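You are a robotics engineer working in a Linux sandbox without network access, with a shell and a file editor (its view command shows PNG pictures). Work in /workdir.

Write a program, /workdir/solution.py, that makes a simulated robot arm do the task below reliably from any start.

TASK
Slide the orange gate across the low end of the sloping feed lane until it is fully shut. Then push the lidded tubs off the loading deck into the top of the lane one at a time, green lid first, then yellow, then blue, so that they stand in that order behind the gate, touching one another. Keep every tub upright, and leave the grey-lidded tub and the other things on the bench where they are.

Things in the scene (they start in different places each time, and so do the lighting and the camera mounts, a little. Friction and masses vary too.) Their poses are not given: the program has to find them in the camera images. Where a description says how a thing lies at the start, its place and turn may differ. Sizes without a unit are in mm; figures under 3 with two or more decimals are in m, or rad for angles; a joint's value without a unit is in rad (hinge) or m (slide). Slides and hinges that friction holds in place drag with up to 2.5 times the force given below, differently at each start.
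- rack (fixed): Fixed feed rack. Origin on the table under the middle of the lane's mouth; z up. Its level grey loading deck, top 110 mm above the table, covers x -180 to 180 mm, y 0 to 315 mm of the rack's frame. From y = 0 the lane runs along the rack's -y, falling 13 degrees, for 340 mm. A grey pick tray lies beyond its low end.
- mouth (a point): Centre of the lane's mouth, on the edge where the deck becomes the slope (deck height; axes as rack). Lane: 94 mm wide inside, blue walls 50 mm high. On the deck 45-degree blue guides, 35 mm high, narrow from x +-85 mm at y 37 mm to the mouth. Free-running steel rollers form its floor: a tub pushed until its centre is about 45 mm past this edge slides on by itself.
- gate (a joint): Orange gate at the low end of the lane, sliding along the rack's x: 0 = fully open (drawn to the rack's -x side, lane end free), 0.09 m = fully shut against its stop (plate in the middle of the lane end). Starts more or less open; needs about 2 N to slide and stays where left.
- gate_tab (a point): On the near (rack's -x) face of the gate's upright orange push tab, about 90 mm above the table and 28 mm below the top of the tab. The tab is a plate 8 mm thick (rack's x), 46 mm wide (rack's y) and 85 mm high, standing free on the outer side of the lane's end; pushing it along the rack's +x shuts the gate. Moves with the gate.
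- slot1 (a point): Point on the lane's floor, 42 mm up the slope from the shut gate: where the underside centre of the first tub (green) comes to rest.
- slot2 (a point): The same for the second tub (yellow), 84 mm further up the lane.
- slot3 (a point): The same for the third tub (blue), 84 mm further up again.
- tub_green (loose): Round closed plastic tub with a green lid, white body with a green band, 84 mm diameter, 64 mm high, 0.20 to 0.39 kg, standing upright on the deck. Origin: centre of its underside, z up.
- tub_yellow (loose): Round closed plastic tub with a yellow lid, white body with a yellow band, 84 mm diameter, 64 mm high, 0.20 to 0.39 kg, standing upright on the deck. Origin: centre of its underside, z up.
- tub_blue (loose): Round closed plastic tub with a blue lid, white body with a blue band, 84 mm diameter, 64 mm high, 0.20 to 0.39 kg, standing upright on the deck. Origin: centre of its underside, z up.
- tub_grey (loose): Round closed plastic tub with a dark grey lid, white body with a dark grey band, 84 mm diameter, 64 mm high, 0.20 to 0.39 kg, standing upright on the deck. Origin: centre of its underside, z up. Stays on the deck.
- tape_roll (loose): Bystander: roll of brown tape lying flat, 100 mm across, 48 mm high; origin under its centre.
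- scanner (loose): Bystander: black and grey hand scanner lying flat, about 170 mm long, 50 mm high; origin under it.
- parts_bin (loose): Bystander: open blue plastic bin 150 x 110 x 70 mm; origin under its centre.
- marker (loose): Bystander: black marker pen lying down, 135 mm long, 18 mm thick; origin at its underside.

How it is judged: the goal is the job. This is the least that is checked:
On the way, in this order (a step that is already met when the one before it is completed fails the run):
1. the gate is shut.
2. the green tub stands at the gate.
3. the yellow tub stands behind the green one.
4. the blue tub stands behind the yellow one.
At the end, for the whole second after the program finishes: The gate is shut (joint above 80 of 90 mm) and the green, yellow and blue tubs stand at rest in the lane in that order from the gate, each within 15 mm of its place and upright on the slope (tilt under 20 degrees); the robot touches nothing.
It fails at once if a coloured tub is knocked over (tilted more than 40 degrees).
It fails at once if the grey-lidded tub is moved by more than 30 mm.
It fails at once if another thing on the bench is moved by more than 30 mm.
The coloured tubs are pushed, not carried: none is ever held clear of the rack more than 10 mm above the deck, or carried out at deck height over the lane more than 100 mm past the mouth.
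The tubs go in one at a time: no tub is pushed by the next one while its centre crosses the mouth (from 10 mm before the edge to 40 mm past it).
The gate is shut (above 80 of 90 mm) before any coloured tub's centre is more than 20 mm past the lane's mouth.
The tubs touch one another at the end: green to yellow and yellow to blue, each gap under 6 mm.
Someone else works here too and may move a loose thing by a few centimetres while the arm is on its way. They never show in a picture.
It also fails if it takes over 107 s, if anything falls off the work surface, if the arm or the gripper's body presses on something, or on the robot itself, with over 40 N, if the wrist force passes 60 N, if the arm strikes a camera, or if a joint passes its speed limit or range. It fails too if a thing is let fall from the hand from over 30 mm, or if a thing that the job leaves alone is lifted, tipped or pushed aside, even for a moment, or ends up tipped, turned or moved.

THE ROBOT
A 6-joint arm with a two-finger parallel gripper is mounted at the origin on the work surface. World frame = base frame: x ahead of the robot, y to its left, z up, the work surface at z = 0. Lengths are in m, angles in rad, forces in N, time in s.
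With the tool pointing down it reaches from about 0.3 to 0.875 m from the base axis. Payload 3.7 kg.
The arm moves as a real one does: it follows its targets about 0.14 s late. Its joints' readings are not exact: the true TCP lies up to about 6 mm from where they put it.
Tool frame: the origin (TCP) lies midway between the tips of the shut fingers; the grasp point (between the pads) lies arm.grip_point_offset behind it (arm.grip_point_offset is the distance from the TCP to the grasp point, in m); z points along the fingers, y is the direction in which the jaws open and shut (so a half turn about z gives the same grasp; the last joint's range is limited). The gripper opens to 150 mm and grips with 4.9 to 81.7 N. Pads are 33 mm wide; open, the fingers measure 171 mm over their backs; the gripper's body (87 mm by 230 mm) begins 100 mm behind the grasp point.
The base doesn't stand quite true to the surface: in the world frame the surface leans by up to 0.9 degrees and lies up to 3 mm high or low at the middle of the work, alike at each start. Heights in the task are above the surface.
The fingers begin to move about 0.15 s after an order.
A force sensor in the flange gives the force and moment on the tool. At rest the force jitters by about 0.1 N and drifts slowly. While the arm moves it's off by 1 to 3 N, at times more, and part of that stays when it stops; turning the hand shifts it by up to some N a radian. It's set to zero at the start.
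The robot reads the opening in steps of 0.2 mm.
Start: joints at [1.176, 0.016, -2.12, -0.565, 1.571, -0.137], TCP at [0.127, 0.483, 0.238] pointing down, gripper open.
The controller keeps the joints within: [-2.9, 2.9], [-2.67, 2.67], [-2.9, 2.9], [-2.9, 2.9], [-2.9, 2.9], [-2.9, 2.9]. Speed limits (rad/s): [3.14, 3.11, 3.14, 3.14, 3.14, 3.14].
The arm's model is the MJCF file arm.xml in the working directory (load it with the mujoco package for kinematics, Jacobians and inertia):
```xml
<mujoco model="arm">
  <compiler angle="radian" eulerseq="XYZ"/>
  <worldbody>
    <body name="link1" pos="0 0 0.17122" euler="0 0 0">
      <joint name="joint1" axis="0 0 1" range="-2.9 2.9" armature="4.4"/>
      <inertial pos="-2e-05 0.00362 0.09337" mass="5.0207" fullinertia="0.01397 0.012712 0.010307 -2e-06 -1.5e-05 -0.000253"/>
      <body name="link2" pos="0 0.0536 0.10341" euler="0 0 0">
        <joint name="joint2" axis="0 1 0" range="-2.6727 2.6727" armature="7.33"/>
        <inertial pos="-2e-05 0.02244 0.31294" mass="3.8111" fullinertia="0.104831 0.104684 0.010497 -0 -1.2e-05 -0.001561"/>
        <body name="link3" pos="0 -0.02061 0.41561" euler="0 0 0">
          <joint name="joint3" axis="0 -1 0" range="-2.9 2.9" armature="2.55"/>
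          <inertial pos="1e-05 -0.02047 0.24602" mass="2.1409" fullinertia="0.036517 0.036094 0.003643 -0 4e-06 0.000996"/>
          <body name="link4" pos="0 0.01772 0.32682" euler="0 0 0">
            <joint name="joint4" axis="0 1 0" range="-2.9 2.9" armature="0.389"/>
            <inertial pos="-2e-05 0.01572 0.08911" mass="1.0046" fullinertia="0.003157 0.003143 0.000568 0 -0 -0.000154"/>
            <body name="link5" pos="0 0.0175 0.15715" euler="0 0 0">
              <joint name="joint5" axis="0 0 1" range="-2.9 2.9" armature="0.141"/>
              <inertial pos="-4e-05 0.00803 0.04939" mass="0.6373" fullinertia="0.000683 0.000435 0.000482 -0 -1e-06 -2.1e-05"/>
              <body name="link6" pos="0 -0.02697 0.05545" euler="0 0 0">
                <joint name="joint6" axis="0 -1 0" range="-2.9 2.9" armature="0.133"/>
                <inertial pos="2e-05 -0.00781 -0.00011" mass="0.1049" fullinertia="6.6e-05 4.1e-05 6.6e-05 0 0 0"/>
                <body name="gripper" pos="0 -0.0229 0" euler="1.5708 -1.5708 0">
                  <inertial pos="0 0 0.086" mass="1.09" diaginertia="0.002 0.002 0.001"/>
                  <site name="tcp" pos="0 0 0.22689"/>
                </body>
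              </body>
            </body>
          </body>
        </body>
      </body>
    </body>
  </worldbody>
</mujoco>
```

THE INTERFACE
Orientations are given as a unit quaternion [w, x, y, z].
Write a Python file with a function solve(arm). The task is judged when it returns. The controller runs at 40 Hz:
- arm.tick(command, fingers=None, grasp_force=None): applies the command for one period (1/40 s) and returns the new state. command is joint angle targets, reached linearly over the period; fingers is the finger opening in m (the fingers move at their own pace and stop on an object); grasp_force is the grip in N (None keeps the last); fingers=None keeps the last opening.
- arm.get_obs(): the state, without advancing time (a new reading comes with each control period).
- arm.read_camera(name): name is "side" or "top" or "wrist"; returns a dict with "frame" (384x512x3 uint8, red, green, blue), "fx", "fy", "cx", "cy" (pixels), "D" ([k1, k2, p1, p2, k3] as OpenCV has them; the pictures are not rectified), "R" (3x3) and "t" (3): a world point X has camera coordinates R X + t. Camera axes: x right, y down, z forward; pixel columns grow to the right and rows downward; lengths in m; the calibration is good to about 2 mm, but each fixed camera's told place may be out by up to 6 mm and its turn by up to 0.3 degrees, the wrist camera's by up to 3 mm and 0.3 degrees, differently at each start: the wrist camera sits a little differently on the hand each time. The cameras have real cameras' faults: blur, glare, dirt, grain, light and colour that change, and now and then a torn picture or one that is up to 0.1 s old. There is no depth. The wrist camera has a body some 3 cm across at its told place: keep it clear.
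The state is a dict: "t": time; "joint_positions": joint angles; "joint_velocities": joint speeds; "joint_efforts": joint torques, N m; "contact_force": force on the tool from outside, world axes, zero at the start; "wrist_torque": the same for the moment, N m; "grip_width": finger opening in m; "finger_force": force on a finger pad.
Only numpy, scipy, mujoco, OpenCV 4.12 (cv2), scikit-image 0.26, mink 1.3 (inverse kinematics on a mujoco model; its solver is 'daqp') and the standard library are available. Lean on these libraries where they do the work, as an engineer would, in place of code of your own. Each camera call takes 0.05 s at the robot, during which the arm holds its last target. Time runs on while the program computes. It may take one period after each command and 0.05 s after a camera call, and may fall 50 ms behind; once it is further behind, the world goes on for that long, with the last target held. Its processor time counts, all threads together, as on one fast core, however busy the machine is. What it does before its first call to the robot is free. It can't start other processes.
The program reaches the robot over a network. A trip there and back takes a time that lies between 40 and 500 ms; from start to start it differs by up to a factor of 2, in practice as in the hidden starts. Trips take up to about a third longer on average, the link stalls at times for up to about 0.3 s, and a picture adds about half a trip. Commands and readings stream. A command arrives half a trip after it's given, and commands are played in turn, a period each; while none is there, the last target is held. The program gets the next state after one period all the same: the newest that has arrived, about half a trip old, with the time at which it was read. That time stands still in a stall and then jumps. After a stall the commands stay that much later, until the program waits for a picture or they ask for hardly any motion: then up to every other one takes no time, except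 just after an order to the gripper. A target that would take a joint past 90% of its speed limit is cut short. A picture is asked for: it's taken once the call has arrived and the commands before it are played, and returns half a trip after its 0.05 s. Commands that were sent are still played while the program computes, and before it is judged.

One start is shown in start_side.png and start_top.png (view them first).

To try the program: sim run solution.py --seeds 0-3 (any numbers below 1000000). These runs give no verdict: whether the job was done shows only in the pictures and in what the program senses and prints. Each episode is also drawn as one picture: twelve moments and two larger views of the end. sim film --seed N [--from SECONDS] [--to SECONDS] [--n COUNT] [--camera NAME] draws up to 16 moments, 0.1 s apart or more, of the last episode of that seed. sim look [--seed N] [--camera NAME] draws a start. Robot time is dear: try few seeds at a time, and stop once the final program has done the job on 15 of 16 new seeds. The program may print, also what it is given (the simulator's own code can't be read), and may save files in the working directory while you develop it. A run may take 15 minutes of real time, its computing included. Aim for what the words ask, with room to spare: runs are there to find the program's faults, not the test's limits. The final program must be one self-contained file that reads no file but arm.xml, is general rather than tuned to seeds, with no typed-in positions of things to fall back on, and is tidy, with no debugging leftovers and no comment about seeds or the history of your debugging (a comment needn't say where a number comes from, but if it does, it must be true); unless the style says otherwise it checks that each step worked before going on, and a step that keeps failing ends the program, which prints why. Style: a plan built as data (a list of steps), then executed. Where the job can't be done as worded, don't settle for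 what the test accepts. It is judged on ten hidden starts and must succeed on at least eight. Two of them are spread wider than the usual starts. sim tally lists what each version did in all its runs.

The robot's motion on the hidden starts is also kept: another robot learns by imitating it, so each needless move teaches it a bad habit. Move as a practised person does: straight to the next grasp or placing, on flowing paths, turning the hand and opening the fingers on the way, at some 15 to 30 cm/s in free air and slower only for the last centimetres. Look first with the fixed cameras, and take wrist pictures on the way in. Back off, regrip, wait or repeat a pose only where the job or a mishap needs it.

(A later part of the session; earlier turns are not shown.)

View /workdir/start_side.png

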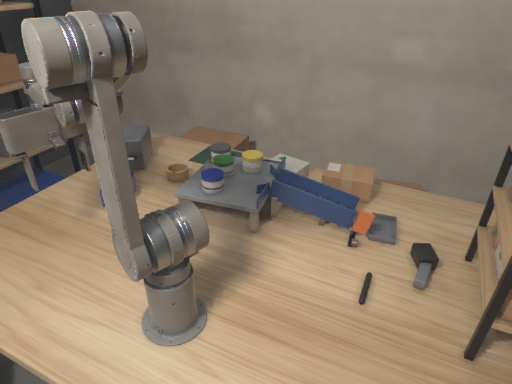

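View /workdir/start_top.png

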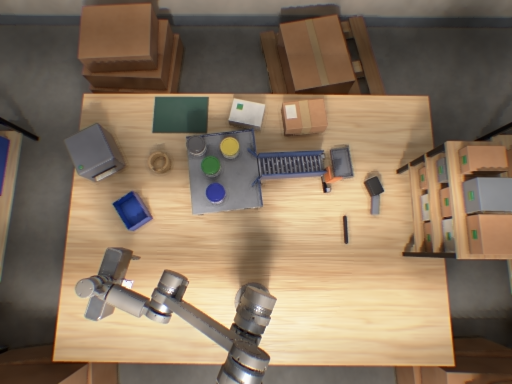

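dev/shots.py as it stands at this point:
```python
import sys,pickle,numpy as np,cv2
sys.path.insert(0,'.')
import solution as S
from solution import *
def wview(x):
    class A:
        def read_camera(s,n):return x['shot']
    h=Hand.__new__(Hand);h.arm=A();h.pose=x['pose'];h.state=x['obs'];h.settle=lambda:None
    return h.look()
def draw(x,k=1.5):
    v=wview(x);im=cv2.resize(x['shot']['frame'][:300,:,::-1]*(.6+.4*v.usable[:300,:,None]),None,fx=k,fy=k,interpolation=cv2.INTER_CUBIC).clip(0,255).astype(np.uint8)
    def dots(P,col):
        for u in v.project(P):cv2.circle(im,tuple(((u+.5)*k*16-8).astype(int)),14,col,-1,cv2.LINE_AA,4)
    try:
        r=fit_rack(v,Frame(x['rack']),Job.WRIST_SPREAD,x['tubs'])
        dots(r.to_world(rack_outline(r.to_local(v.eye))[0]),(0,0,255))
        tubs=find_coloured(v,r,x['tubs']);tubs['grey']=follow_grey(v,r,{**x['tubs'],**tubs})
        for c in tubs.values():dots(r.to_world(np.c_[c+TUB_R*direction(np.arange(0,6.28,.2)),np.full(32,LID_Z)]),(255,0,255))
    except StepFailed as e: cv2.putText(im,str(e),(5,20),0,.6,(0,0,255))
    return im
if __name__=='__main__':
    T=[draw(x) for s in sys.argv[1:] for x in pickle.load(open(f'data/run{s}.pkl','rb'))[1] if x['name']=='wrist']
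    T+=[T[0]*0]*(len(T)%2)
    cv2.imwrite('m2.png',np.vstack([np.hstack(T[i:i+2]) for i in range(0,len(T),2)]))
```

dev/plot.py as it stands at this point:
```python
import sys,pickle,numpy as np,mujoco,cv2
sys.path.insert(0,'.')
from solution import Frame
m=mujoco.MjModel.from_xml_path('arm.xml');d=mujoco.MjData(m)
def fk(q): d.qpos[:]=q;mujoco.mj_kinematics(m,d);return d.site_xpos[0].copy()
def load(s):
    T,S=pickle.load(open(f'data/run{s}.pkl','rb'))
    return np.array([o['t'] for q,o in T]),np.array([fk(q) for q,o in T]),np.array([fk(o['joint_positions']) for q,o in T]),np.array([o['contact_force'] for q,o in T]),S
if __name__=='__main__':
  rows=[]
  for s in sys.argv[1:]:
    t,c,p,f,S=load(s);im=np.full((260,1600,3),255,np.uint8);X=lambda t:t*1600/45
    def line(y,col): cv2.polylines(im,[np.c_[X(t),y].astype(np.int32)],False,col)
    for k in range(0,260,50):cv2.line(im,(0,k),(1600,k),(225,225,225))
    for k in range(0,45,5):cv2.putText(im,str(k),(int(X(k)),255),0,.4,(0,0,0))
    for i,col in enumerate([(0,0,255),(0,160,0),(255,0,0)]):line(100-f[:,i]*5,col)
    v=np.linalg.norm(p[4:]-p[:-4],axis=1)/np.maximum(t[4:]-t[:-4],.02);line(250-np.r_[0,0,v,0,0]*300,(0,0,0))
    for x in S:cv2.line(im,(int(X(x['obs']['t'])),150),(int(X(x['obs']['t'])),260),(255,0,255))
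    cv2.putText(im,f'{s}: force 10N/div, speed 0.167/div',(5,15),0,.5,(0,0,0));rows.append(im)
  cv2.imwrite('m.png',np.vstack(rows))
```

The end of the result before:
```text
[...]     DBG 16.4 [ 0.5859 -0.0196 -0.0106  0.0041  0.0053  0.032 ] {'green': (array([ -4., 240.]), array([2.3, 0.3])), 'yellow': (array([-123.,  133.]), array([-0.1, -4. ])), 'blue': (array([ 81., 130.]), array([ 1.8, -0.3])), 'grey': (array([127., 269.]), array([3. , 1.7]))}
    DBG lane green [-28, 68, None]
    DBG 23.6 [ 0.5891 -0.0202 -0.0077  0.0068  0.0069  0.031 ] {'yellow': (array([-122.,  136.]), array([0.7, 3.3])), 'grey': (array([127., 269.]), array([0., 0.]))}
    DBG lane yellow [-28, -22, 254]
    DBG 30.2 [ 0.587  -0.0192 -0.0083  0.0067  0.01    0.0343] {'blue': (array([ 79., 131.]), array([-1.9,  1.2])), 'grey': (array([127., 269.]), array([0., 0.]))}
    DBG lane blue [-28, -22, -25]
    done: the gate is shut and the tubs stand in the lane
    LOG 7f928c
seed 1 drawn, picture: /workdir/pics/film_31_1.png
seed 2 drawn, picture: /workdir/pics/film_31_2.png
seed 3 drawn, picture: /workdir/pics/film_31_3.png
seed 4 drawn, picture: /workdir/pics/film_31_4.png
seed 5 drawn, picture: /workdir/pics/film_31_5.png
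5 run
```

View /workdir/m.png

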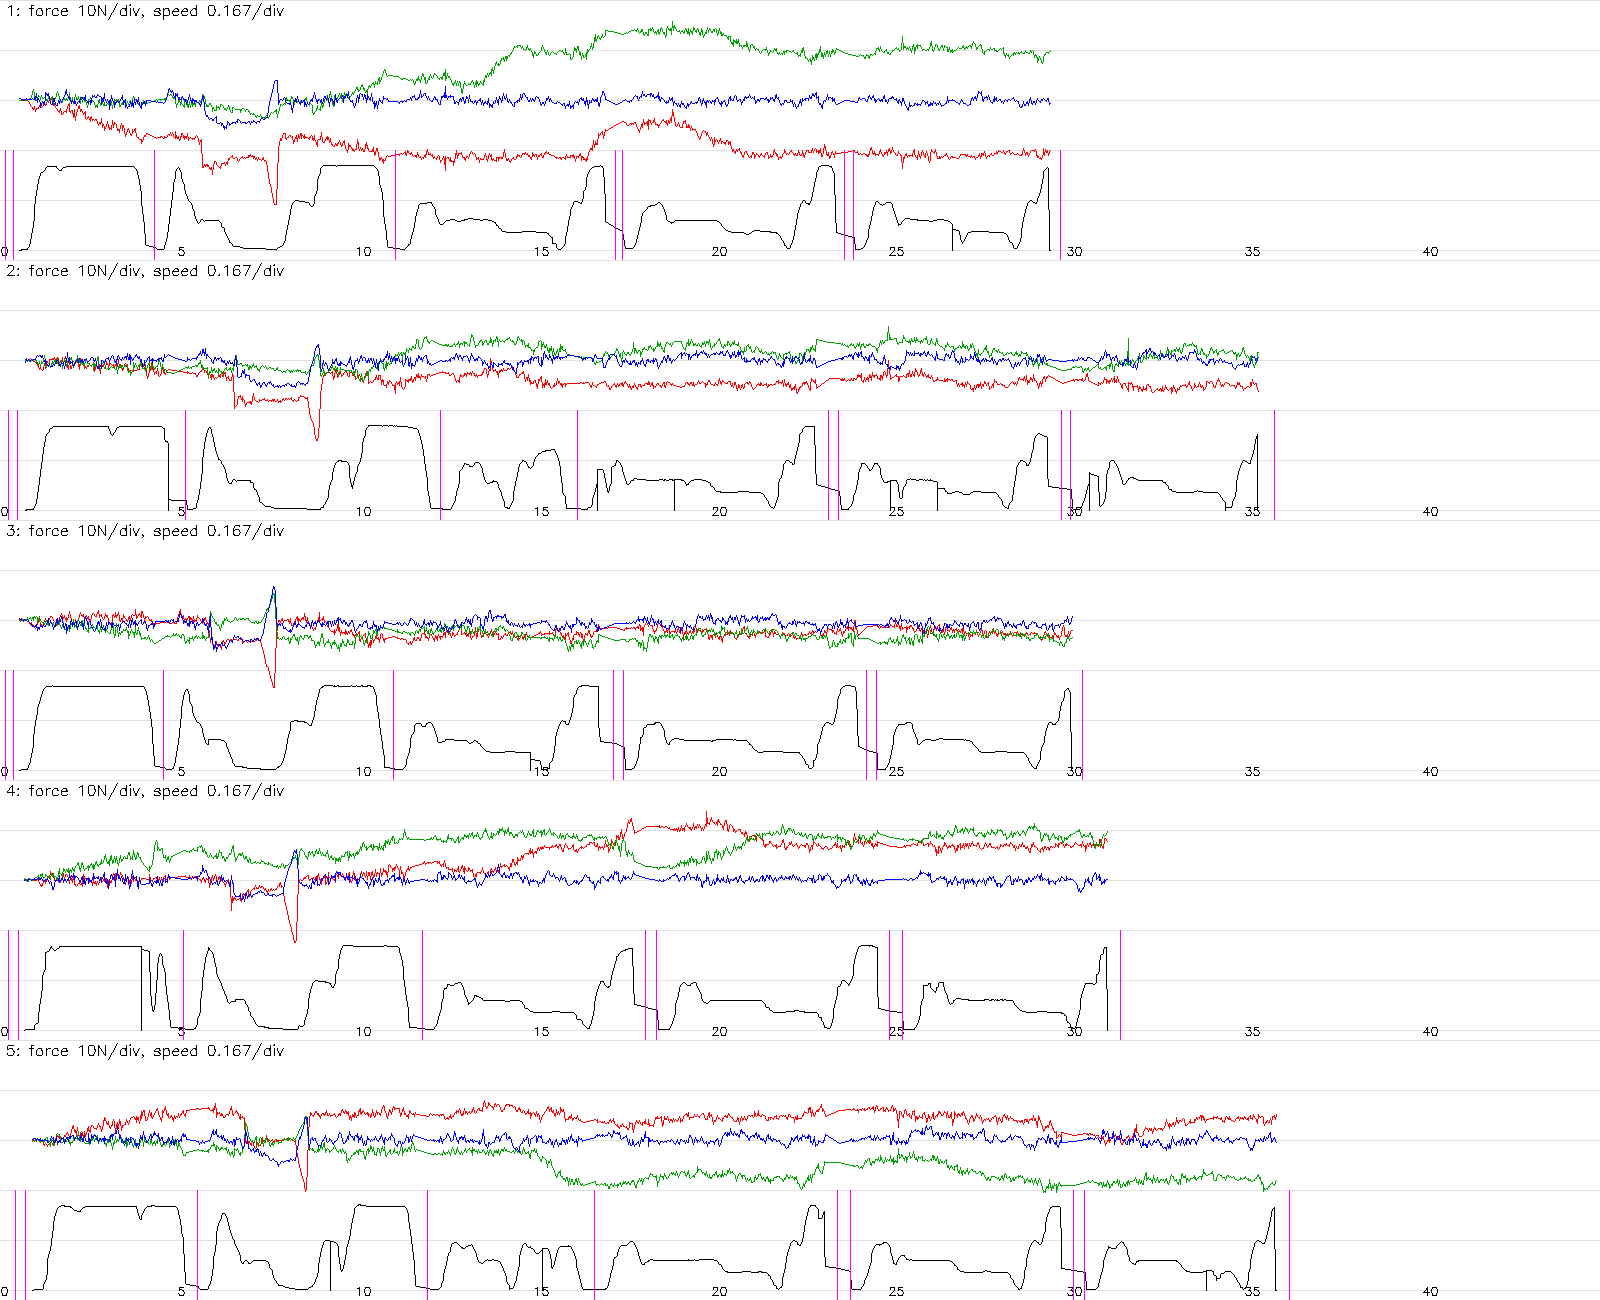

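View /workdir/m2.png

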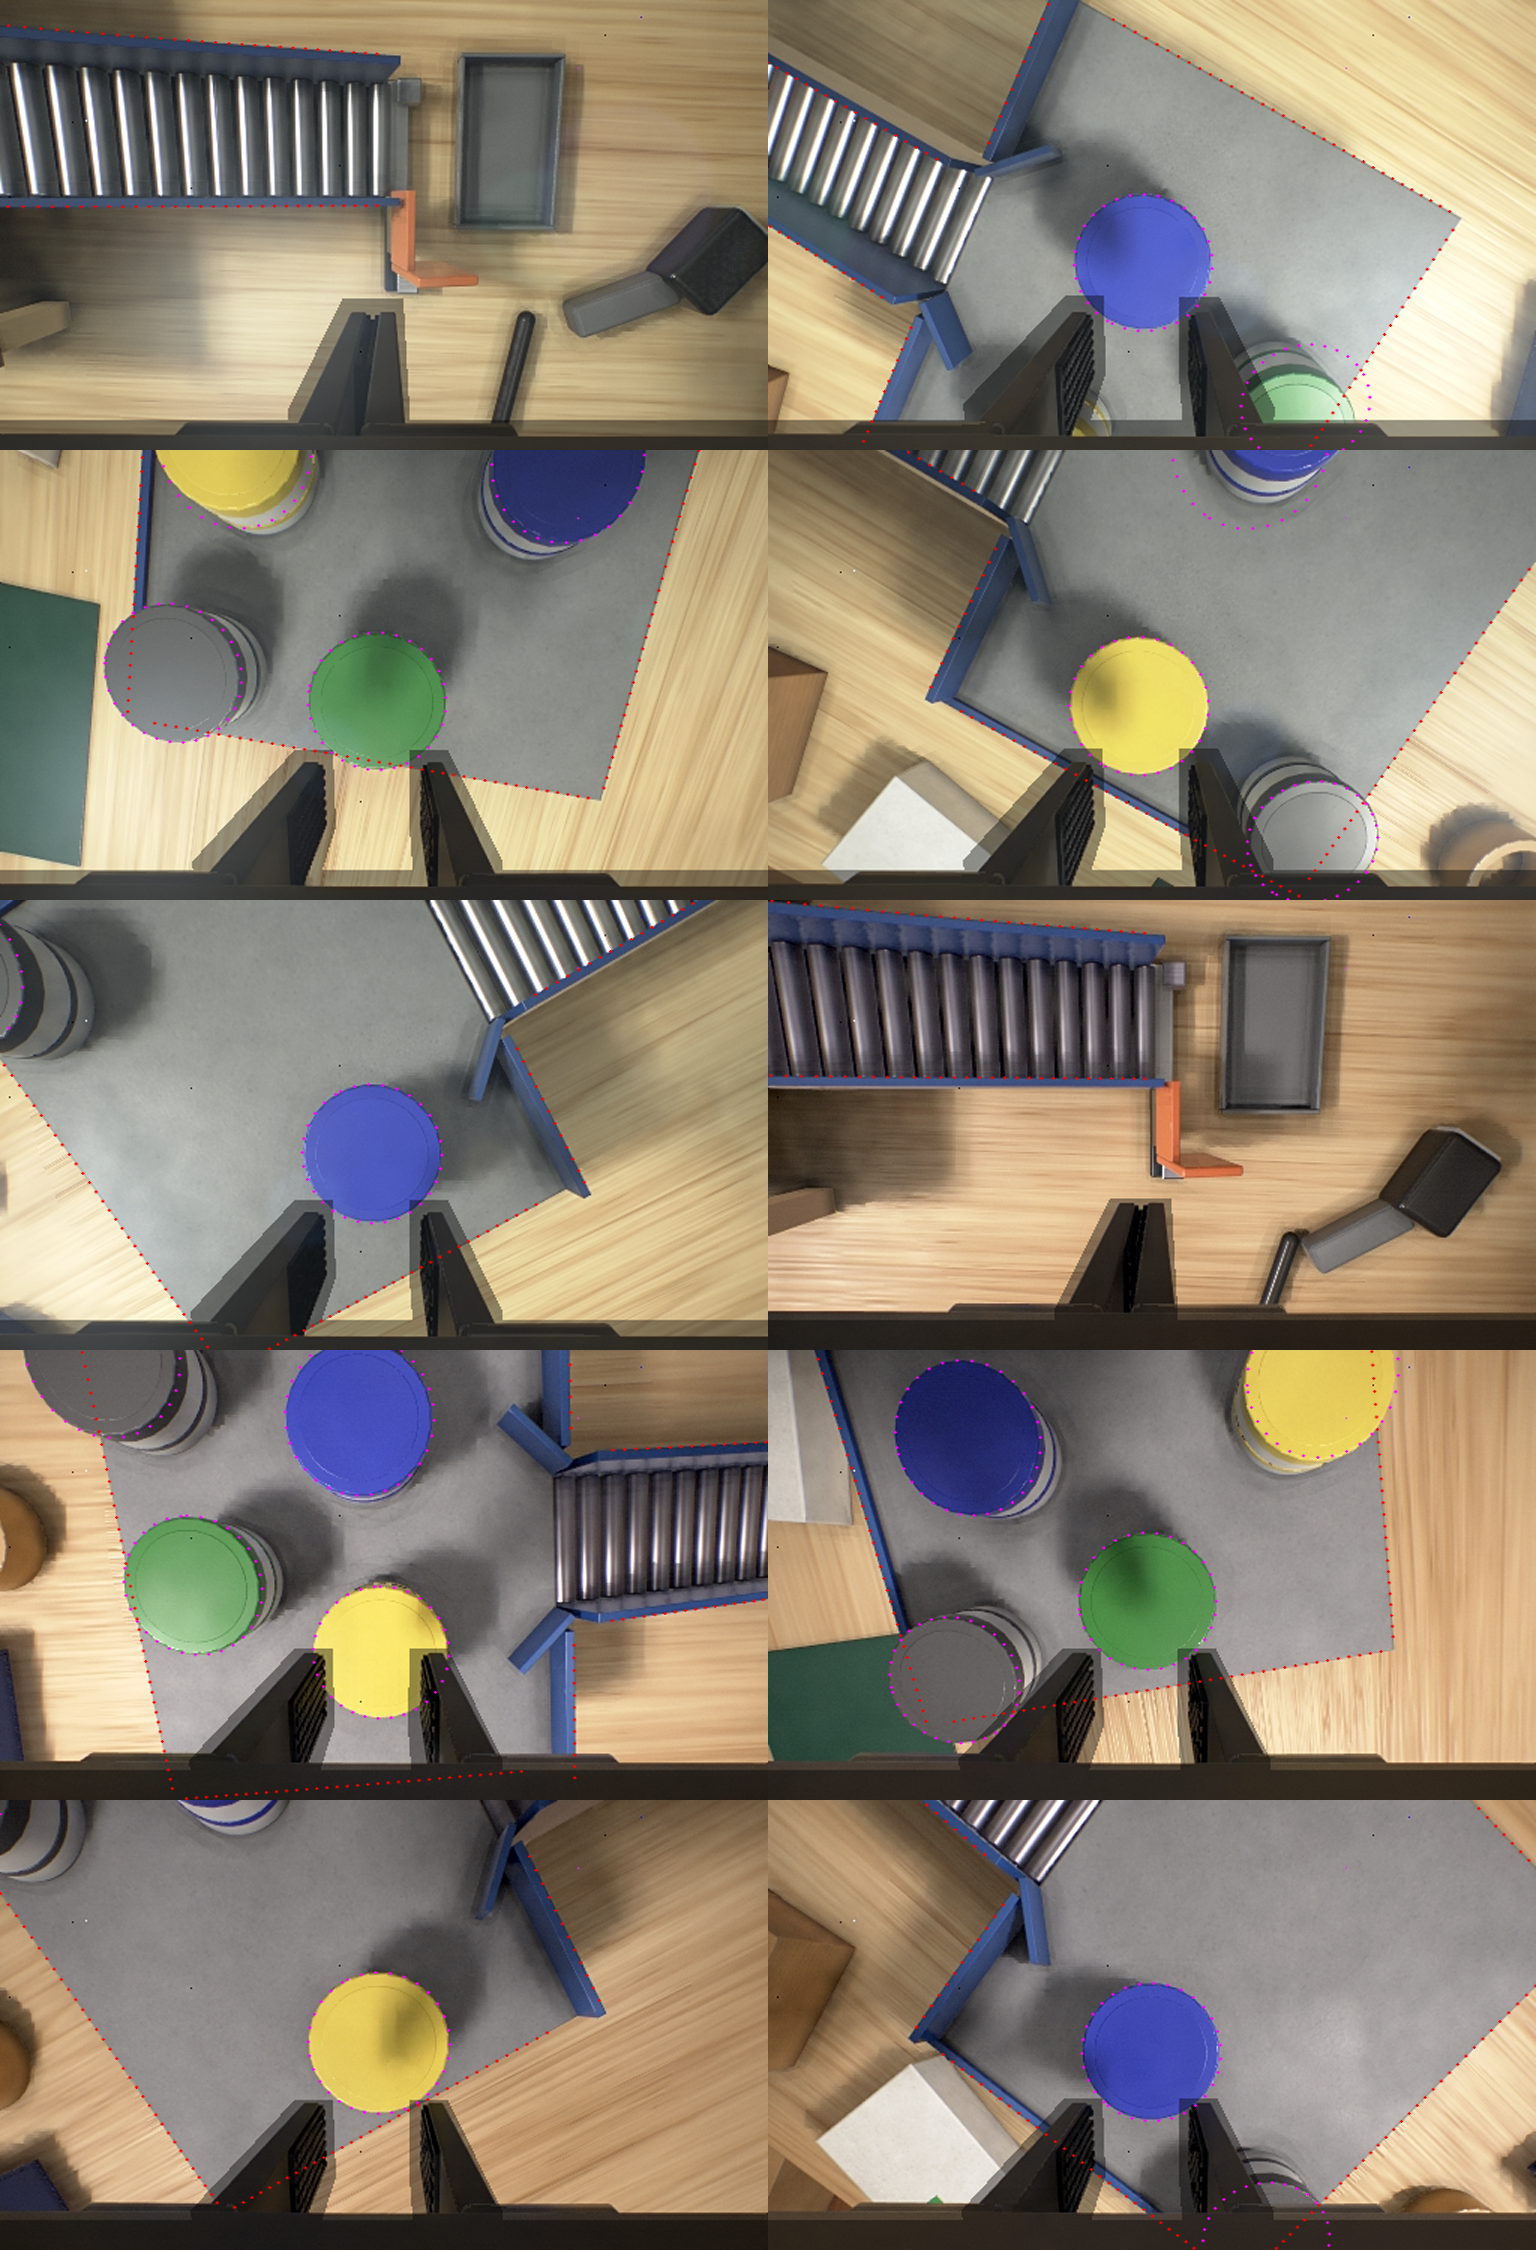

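```bash
cd /workdir; cat > dev/bundle.py <<'E'
import sys;sys.path[:0]=['.','dev']
from shots import *
np.set_printoptions(precision=1,suppress=True,linewidth=200)
G0=dict(sx_in=174,sx_out=180,sh=20,fy_in=6,fy_out=0,fh=35,wt=6,lh=50,gt=6,gh=35,gin=0,lidr=42,skirt=10,rear=315,near=180)
def edges(g,eye):
    g={k:v*1e-3 for k,v in g.items()};E=[];Z=DECK_Z
    def add(n,a,b,nr,facing): E.append((n,np.linspace(a,b,12),np.array(nr,float),facing))
    add('rear',(-.17,g['rear'],Z),(.17,g['rear'],Z),(0,1,0),False);add('near',(-g['near'],.03,Z),(-g['near'],.305,Z),(-1,0,0),False)
    add('so',(g['sx_out'],.02,Z+g['sh']),(g['sx_out'],.305,Z+g['sh']),(1,0,0),False);add('si',(g['sx_in'],.02,Z),(g['sx_in'],.305,Z),(-1,0,0),True)
    for s in(-1,1):
        add('fo',(s*.07,g['fy_out'],Z+g['fh']),(s*.17,g['fy_out'],Z+g['fh']),(0,-1,0),False)
        add('fi',(s*.10,g['fy_in'],Z),(s*.17,g['fy_in'],Z),(0,1,0),True)
        add('fit',(s*.10,g['fy_in'],Z+g['fh']),(s*.17,g['fy_in'],Z+g['fh']),(0,1,0),False)
        add('lo',lane_point(s*(.047+g['wt']),.01,g['lh']),lane_point(s*(.047+g['wt']),.3,g['lh']),(s,0,0),False)
        add('li',lane_point(s*.047,.01,g['lh']),lane_point(s*.047,.3,g['lh']),(-s,0,0),False)
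        n=np.array([-s,1,0])/2**.5;a=np.array([s*.066,.019,Z])+n*g['gin'];b=np.array([s*.083,.036,Z])+n*g['gin'];up=[0,0,g['gh']]
        add('gi',a,b,n,True);add('git',a+up,b+up,n,False);add('got',a+up-n*g['gt'],b+up-n*g['gt'],-n,False)
    return E
V=[]
for s in range(6):
  for x in pickle.load(open(f'data/run{s}.pkl','rb'))[1]:
    if x['name']!='wrist':continue
    v=wview(x);r=fit_rack(v,Frame(x['rack']),Job.WRIST_SPREAD,x['tubs'])
    tubs=find_coloured(v,r,x['tubs'])
    V.append(dict(s=s,v=v,r=r.vector,r0=r.vector.copy(),tubs=x['tubs'],lids=list(tubs.values()),yaw=x['pose'][3]))
g=dict(G0);K=list(g)
for it in range(2):
  for W in V:
    v=W['v'];r=Frame(W['r']);eye=r.to_local(v.eye);W['m']=[];off=np.arange(-.005,.005,.0004)
    for i,(n,P,nr,fc) in enumerate(edges(g,eye)):
        if ((eye-P[0])@nr>0)!=fc:continue
        rgb,u=v.sample(r.to_world(P[:,None]+nr*off[:,None]));o,st=strongest_edge(-np.gradient(uniform_filter1d(blueness(rgb),3,axis=1),axis=1),off)
        ok=u.all(1)&(st>.015)
        for z in(.14,LID_Z):
            sg=P+(eye-P)*((z-P[:,2])/(eye[2]-P[:,2]))[:,None]
            for c in W['tubs'].values():ok&=np.linalg.norm(sg[:,:2]-c,axis=1)>.05
        if ok.any():W['m'].append((i,ok,r.to_world(P+nr*o[:,None])[ok]-v.eye))
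    W['l']=[];N=direction(np.linspace(0,6.283,30,endpoint=False))
    for c in W['lids']:
        sk=N@(eye[:2]-c)>TUB_R;P=np.c_[c+N*TUB_R,LID_Z-g['skirt']*1e-3*sk];N3=np.c_[N,0*N[:,0]]
        rgb,u=v.sample(r.to_world(P[:,None]+N3[:,None]*off[:,None]));o,st=strongest_edge(np.linalg.norm(np.gradient(np.log(rgb+12),axis=1),axis=-1),off);ok=u.all(1)
        if ok.mean()>.75:W['l'].append((N[ok],sk[ok],r.to_world(P+N3*o[:,None])[ok]-v.eye))
  def one(W,g,E,p,det=None):
    r=Frame(W['r0']+p*1e-3);o=r.to_local(W['v'].eye);R=[]
    for i,ok,rays in W['m']:
        n,P,nr,_=E[i];P=P[ok];d=rays@r.R;e=((o+d*((P[:,2]-o[2])/d[:,2])[:,None])-P)@nr*1e3;R.append(e)
        if det is not None:det.setdefault(n,[]).extend(e)
    for N,sk,rays in W['l']:
        d=rays@r.R;h=(o+d*((LID_Z-g['skirt']*1e-3*sk-o[2])/d[:,2])[:,None])[:,:2]*1e3;e=(h*N).sum(1)-g['lidr'];e=e-N@np.linalg.lstsq(N,e,rcond=None)[0];R.append(e)
        if det is not None:det.setdefault('lid',[]).extend(e)
    return np.concatenate(R+[(p+np.r_[0,0,0,W['r0'][3:5]*1e3-5,0])/[10,10,10,4,4,10]*.4])
  sig=np.array([5,5,10,5,5,10,2,1,3,1,1,2,5,.2,.2])
  def res(x,det=None):
    gg=dict(zip(K,x[:len(K)]));E=edges(gg,None)
    return np.concatenate([one(W,gg,E,x[len(K)+6*i:][:6],det) for i,W in enumerate(V)]+[(x[:len(K)]-list(G0.values()))/sig])
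  x0=np.r_[list(g.values()),np.concatenate([(W['r']-W['r0'])*1e3 for W in V])]
  E=edges(g,None);ns=[len(one(W,g,E,np.zeros(6))) for W in V];J=np.zeros((sum(ns)+len(K),len(x0)),bool);J[:,:len(K)]=1;a=0
  for i,n in enumerate(ns):J[a:a+n,len(K)+6*i:len(K)+6*i+6]=1;a+=n
  f=least_squares(res,x0,jac_sparsity=J,loss='cauchy',f_scale=.5,max_nfev=25,x_scale='jac')
  g=dict(zip(K,f.x));print({k:round(float(v),1) for k,v in g.items()})
  for i,W in enumerate(V):W['r']=W['r0']+f.x[len(K)+6*i:][:6]*1e-3
det={};res(f.x,det);print({k:(len(e),round(float(np.median(e)),2),round(float(np.median(np.abs(e))),2)) for k,e in det.items()})
for W in V:print(W['s'],round(np.degrees(W['yaw'])),W['r']*1e3)
E
time python dev/bundle.py
```

```text
{'sx_in': 178.4, 'sx_out': 179.9, 'sh': 19.5, 'fy_in': 5.0, 'fy_out': -0.0, 'fh': 35.1, 'wt': 6.0, 'lh': 49.5, 'gt': 5.0, 'gh': 34.7, 'gin': 0.3, 'lidr': 41.3, 'skirt': 13.4, 'rear': 315.0, 'near': 180.1}
{'sx_in': 180.8, 'sx_out': 180.0, 'sh': 18.9, 'fy_in': 5.0, 'fy_out': -0.0, 'fh': 35.1, 'wt': 6.0, 'lh': 49.4, 'gt': 5.1, 'gh': 34.7, 'gin': 0.4, 'lidr': 41.3, 'skirt': 15.5, 'rear': 315.0, 'near': 180.1}
{'lo': (101, 0.03, 0.17), 'rear': (98, -0.01, 0.12), 'so': (66, -0.04, 0.3), 'si': (67, -0.09, 1.26), 'lid': (766, -0.01, 0.28), 'near': (104, -0.01, 0.09), 'fo': (179, -0.0, 0.16), 'fi': (190, -0.03, 0.13), 'gi': (230, -0.1, 0.5), 'got': (201, -0.04, 0.31), 'li': (60, 0.1, 0.26)}
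0 -11 [ 551.7  106.1   -3.3    5.9    1.1 -188.4]
0 -91 [ 550.2  105.8   -5.5   -0.9    4.2 -193.7]
0 -41 [ 551.8  103.9   -4.2    2.1    8.6 -190.1]
0 -148 [ 557.5  102.8   -5.5    2.     5.  -185.9]
1 13 [554.5 161.5  -4.5   7.8   3.4 223.2]
1 -37 [559.3 154.7  -4.5   3.3   5.2 225.4]
1 -137 [563.6 150.5  -4.7   5.6   7.3 227.8]
1 -77 [560.4 151.9  -7.1   2.7  19.6 224.2]
2 2 [532.2  -8.1  -5.5   8.8   1.   27.8]
2 -151 [536.3  -5.1  -6.7   5.7   8.5  32.5]
2 -78 [530.8  -4.8  -8.5   6.7   3.9  29.2]
2 -148 [536.5  -4.9  -6.9   5.5   7.   31.5]
2 -28 [530.5  -6.7  -6.9   6.3   7.8  29.4]
3 -14 [ 501.3   10.2   -3.8    6.1    3.8 -246.1]
3 -144 [ 503.2   13.    -5.     3.     9.6 -240. ]
3 -74 [ 502.    14.    -6.     4.9   13.6 -240.7]
3 -64 [ 502.2   14.5   -4.7    5.8    7.9 -241.6]
4 21 [532.3  97.4 -10.5   6.    4.1 375.9]
4 -19 [532.8  98.5  -7.    3.2   7.1 379.1]
4 -138 [535.   97.2  -8.1   4.2   5.6 376.1]
4 -68 [532.7  98.2  -9.1   6.8   6.2 377.8]
5 2 [591.3 -19.   -8.1   6.1   5.2  30. ]
5 -3 [589.7 -19.6  -8.2   6.4   9.3  33.4]
5 -98 [586.4 -19.9  -9.8   8.1   2.1  29.7]
5 -28 [589.  -20.2  -7.7   6.3   8.4  30.2]
5 -138 [586.9 -19.3  -8.5   7.2  14.4  34.6]

real	0m24.088s
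user	0m23.086s
sys	0m0.409s
```

```bash
cd /workdir; cat > dev/pads.py <<'E'
import sys;sys.path[:0]=['.','dev']
from shots import *
from plot import fk
np.set_printoptions(precision=1,suppress=True,linewidth=200)
def pad_offset(view, tool, gap, hw=.0165, tipz=0.):
    P=[];N=[]
    for s in(-1,1):
        P+=[np.linspace((-.011,s*gap,tipz),(.011,s*gap,tipz),10),np.linspace((-hw,s*gap,-.022),(-hw,s*gap,-.004),10)]
        N+=[np.tile((0,-s,0),(10,1)),np.tile((-1,0,0),(10,1))]
    P=np.vstack(P);N=np.vstack(N).astype(float);off=np.arange(-.007,.007,.0003)
    rgb,u=view.sample(tool.to_world(P[:,None]+N[:,None]*off[:,None]))
    o,st=strongest_edge(np.gradient(uniform_filter1d(rgb.sum(-1),3,axis=1),axis=1),off)
    eye=tool.to_local(view.eye)
    return o.reshape(4,10),P,N,eye
O=[]
for s in range(24):
    d=pickle.load(open(f'data/start{s}.pkl','rb'));q=d['obs']['joint_positions']
    o,P,N,eye=pad_offset(View(d['wrist']),Frame([*fk(q),np.pi,0,q[0]-q[5]]),.075);O.append(np.median(o,1)*1e3);print(s,O[-1],o.std(1)*1e3)
O=np.array(O);print(O.mean(0),O.std(0))
E
python dev/pads.py
```

```text
0 [-1.   1.7 -1.6 -0.6] [0.1 0.1 0.3 0.5]
1 [-3.4 -1.2  1.   2.3] [0.2 2.4 0.2 0.2]
2 [-0.2  1.7 -1.4  0.1] [0.2 0.1 0.2 0.1]
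3 [-1.8 -0.7 -1.1 -1.3] [0.1 0.2 0.1 0.1]
4 [-0.1 -1.1  0.  -2.3] [0.2 0.  0.2 0.2]
5 [ 0.1 -2.5 -1.1 -4.2] [0.1 0.1 0.2 0.2]
6 [-1.2  0.7 -2.4 -2.5] [0.2 0.1 0.1 1.3]
7 [-2.2 -0.9 -0.3 -0.3] [0.1 1.7 0.1 0.1]
8 [-2.1 -1.  -0.3  0.7] [0.1 0.2 0.2 0.2]
9 [-0.1  0.3 -2.5 -3.2] [0.1 0.1 0.1 1.1]
10 [-2.6 -1.   1.6  2.6] [0.2 1.6 0.2 0.1]
11 [ 0.7  2.6 -1.6 -0.6] [0.1 0.1 0.2 2.3]
12 [-2.4 -2.2 -1.2 -1.8] [0.1 0.4 0.2 0.2]
13 [ 0.2  0.7 -3.1 -3.5] [0.1 0.  0.1 0.3]
14 [-0.8  1.  -1.6 -1. ] [0.1 0.3 0.2 0.2]
15 [-4.9 -3.4  1.4  2.1] [0.1 3.3 0.1 0.1]
16 [-2.1  0.5 -1.   0.8] [0.1 1.7 0.2 0.1]
17 [-2.3 -3.1 -1.3 -2.5] [0.1 0.1 0.2 0.2]
18 [-1.5  1.4 -2.   0. ] [0.2 0.2 0.1 0.2]
19 [-2.7 -2.1  0.8  1.6] [0.1 0.2 0.1 0.1]
20 [-1.7 -0.6 -1.3 -1.5] [0.1 0.2 0.1 0.2]
21 [-0.9 -1.3 -1.6 -2.8] [0.1 0.1 0.2 0.2]
22 [-0.2  0.8 -1.1 -1.5] [0.1 0.1 0.1 0.1]
23 [-1.6  0.3 -2.3 -1. ] [0.2 1.8 0.2 0.2]
[-1.4 -0.4 -1.  -0.8] [1.3 1.6 1.2 1.8]
```

```bash
cd /workdir; cat > dev/diff.py <<'E'
import sys,pickle,numpy as np,cv2
T=[]
for s in sys.argv[1:]:
    S=[x['shot']['frame'][80:270,90:420,::-1] for x in pickle.load(open(f'data/run{s}.pkl','rb'))[1] if x['name']=='top']
    g=lambda a:cv2.cvtColor(np.ascontiguousarray(a),cv2.COLOR_BGR2GRAY)
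    T.append(cv2.resize(np.hstack([S[-2],np.dstack([g(S[0]),g(S[0]),g(S[-1])])]),None,fx=1.3,fy=1.3))
T+=[T[0]*0]*(len(T)%2)
cv2.imwrite('m.png',np.vstack([np.hstack(T[i:i+2]) for i in range(0,len(T),2)]))
E
python dev/diff.py 0 1 2 3 4 5
```

View /workdir/m.png

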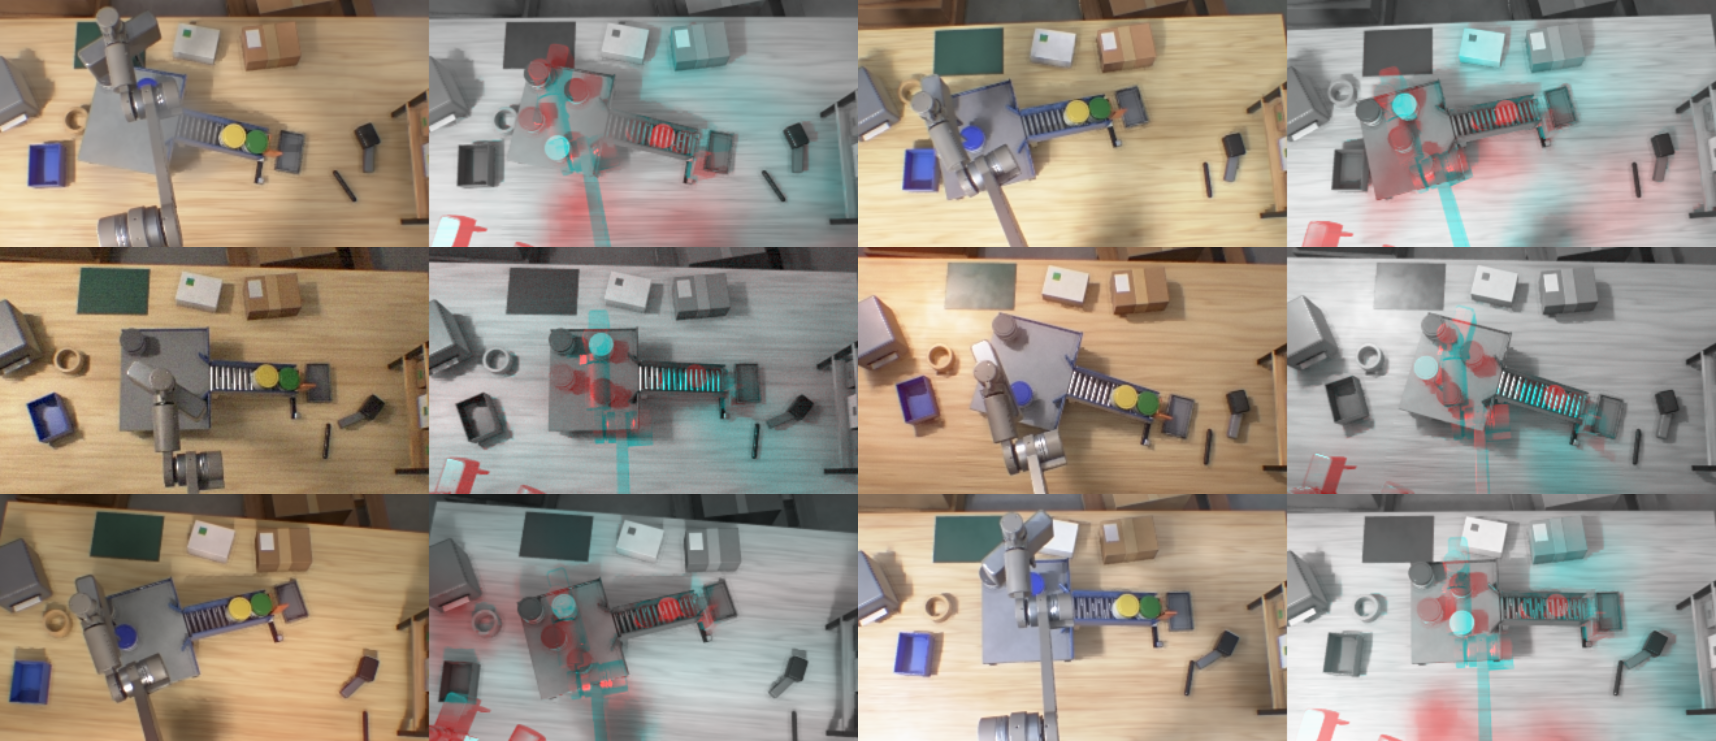

